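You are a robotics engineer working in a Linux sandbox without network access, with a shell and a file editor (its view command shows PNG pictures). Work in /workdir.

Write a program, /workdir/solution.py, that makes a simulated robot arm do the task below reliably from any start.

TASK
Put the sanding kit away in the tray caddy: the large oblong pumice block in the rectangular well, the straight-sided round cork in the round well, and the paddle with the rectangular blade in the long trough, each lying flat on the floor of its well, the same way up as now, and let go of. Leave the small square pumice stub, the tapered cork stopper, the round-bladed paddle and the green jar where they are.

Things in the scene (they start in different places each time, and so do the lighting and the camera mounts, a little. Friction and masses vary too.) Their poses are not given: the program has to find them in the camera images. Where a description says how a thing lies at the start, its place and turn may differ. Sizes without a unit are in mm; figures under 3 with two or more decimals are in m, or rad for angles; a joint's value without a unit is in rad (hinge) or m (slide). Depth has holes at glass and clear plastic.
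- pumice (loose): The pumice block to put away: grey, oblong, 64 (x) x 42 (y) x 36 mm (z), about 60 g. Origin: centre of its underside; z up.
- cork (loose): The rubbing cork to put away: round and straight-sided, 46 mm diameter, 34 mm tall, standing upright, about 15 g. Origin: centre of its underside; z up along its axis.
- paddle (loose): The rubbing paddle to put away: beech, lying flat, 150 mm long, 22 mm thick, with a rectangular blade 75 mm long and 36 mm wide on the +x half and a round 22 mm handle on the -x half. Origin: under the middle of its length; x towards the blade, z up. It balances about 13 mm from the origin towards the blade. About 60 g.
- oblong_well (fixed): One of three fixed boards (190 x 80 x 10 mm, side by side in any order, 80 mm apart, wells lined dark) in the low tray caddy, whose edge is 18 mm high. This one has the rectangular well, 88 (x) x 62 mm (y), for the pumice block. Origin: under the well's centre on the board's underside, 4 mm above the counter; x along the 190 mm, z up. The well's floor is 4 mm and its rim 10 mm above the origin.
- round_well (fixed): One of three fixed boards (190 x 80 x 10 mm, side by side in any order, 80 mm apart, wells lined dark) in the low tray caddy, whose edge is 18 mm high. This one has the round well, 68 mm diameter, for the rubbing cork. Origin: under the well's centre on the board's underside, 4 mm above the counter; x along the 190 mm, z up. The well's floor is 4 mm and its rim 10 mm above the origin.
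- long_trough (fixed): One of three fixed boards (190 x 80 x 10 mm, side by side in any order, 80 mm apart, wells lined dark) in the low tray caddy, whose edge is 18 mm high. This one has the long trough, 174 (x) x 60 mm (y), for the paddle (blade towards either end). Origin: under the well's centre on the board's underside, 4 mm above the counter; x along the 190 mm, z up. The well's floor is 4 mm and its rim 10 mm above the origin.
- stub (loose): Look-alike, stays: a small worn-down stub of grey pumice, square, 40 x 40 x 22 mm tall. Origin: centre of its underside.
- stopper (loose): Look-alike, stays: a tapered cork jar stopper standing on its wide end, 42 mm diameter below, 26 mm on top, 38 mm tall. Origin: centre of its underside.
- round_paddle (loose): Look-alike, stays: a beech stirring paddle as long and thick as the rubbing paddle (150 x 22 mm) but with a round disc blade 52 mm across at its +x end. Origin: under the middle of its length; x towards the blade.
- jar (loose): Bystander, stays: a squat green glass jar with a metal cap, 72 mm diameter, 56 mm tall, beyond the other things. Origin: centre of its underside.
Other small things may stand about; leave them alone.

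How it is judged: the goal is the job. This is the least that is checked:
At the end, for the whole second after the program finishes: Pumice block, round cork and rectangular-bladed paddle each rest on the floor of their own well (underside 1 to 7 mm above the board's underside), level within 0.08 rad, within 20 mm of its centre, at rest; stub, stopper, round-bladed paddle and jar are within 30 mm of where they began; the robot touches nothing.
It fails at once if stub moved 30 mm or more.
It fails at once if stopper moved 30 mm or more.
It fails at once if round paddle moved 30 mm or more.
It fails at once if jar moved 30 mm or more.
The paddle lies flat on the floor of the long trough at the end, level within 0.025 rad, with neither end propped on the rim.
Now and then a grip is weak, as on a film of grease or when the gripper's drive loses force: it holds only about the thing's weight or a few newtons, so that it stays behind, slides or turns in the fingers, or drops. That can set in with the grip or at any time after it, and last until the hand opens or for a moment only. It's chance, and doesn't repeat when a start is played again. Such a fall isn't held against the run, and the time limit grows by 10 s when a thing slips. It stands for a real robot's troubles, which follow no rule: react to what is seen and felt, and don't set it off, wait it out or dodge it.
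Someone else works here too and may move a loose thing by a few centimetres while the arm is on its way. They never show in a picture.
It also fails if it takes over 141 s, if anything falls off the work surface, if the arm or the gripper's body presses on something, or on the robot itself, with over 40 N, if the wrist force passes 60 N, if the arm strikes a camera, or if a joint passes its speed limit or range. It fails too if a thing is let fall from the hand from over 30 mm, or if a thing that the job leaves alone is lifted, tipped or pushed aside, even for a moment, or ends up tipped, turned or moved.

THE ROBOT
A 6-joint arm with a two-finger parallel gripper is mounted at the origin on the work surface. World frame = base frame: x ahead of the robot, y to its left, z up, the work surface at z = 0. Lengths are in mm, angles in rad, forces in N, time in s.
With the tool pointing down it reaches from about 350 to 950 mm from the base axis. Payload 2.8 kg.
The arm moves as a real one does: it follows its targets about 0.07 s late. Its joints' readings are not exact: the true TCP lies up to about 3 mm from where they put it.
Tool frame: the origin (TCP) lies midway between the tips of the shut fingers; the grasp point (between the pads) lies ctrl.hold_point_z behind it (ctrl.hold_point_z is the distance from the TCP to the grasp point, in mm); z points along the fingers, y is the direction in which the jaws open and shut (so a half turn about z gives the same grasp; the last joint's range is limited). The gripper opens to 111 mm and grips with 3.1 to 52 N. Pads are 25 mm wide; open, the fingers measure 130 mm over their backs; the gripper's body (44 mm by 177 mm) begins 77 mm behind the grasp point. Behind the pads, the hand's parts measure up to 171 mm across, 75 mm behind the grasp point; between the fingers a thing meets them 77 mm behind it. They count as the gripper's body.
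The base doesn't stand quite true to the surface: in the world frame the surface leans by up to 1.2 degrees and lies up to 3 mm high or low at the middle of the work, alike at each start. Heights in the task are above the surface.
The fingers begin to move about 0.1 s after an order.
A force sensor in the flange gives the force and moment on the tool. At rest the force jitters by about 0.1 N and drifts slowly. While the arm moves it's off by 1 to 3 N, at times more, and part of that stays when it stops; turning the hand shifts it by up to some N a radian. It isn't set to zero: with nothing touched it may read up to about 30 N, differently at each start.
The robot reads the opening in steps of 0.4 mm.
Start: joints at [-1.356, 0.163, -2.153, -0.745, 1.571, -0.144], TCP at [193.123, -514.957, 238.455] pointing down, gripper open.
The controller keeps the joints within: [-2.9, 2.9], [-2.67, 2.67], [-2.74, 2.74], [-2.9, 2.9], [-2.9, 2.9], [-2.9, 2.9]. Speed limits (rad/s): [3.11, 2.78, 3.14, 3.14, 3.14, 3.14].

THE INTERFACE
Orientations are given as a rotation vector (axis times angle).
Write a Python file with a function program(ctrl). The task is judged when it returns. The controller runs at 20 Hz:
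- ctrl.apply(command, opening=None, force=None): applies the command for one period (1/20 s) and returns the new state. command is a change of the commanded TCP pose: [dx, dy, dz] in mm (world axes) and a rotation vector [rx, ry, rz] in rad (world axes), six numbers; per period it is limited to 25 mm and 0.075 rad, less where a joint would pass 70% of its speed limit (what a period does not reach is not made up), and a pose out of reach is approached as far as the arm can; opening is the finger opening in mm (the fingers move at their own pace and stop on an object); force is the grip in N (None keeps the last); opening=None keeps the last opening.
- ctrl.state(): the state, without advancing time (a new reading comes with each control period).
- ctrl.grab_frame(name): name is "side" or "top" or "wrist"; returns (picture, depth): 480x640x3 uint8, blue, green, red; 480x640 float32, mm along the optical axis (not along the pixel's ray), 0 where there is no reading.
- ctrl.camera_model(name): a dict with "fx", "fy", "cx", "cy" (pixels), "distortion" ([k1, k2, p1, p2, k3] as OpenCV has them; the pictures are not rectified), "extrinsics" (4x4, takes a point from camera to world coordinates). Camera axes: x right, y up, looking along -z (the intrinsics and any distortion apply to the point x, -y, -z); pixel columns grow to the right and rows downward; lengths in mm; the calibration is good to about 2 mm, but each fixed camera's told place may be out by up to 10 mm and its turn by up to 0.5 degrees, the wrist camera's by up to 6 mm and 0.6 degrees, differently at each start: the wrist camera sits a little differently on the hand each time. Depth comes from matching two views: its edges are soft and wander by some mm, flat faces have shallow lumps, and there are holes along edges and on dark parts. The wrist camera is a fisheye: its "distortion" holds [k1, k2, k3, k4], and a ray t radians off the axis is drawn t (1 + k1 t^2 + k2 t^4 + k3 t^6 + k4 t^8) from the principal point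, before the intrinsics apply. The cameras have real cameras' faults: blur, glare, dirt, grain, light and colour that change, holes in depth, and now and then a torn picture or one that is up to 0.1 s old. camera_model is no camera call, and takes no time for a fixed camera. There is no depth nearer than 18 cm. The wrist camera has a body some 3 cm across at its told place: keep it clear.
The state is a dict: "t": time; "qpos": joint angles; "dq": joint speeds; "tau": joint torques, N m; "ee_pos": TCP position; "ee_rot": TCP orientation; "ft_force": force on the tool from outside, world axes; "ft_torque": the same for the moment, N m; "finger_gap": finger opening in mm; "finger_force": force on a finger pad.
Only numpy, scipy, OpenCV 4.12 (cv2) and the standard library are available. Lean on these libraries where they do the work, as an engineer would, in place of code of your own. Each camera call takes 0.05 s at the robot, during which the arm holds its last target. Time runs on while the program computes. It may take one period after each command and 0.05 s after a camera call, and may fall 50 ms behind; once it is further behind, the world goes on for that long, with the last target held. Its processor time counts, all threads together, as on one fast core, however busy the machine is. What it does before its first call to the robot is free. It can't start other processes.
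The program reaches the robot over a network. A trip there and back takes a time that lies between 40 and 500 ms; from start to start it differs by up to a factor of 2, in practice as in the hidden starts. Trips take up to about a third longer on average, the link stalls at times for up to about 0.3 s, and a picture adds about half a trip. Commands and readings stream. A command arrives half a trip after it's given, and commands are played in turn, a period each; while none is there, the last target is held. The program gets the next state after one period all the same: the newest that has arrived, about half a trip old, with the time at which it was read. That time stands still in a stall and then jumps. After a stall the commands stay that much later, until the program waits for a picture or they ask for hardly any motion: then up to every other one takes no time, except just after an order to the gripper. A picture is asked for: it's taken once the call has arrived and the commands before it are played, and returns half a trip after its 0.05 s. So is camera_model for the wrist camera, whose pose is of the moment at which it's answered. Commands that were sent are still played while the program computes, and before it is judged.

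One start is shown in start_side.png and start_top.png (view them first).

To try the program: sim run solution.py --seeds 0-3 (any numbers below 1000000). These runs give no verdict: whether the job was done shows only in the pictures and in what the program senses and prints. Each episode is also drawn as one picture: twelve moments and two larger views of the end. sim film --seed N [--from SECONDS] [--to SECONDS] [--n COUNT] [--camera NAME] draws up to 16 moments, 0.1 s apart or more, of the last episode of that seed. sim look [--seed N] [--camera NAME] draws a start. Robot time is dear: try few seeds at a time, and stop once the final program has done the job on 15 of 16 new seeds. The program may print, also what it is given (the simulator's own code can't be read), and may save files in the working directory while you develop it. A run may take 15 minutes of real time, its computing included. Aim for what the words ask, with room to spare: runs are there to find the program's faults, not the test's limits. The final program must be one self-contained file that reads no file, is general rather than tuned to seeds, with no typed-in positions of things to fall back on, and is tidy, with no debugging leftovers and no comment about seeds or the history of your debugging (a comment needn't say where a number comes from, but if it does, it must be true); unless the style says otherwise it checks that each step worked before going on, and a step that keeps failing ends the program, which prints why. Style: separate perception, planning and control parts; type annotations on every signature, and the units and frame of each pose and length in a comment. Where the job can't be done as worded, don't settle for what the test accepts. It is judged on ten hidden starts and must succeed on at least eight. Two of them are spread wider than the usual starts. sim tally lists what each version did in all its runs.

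View /workdir/start_side.png

View /workdir/start_top.png

```bash
cd /workdir; ls -la; sim --help; nproc; python3 -V
```

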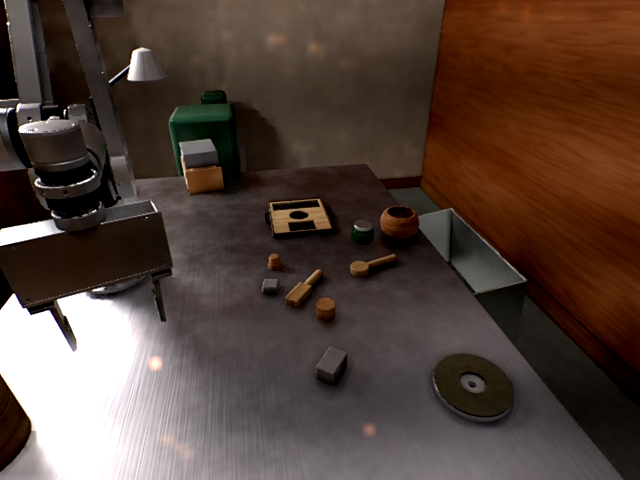

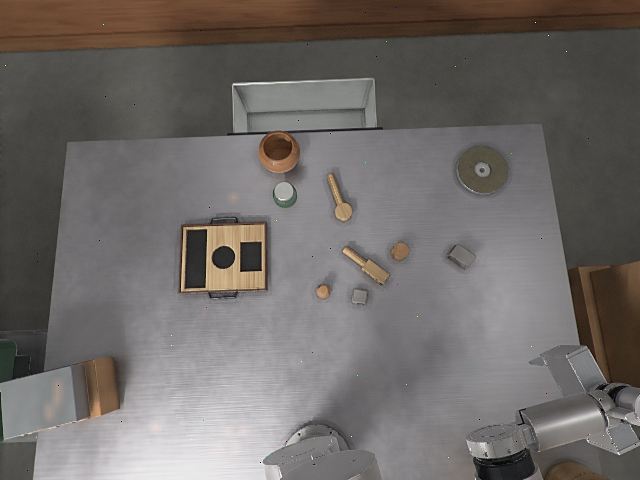

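```text
total 692
drwxr-xr-x  3 agent agent   4096 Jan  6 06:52 .
drwxr-xr-x 23 root  root    4096 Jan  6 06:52 ..
drwxr-xr-x  2 agent agent   4096 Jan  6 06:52 pics
-rw-r--r--  1 agent agent 322137 Jan  1  1970 start_side.png
-rw-r--r--  1 agent agent 368726 Jan  1  1970 start_top.png
usage: sim [-h] {run,look,film,tally} ...

positional arguments:
  {run,look,film,tally}

options:
  -h, --help            show this help message and exit
4
Python 3.13.15
```

```bash
cd /workdir; for c in run look film tally; do sim $c --help; done; ls pics; for s in 1 2 3 4 5 6; do sim look --seed $s --camera top; done; python3 -c "import cv2,scipy,numpy;print(cv2.__version__,scipy.__version__,numpy.__version__)"; pip list 2>/dev/null
```

```text
usage: sim run [-h] [--seeds SEEDS] [--film] program

positional arguments:
  program

options:
  -h, --help     show this help message and exit
  --seeds SEEDS
  --film
usage: sim look [-h] [--seed SEED] [--camera CAMERA]

options:
  -h, --help       show this help message and exit
  --seed SEED
  --camera CAMERA
usage: sim film [-h] [--seed SEED] [--from START] [--to STOP] [--n N]
                [--camera CAMERA]

options:
  -h, --help       show this help message and exit
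  --seed SEED
  --from START
  --to STOP
  --n N
  --camera CAMERA
usage: sim tally [-h] [program]

positional arguments:
  program

options:
  -h, --help  show this help message and exit
picture: /workdir/pics/look_1.png
picture: /workdir/pics/look_2.png
picture: /workdir/pics/look_3.png
picture: /workdir/pics/look_4.png
picture: /workdir/pics/look_5.png
picture: /workdir/pics/look_6.png
4.12.0 1.16.1 2.3.5
```

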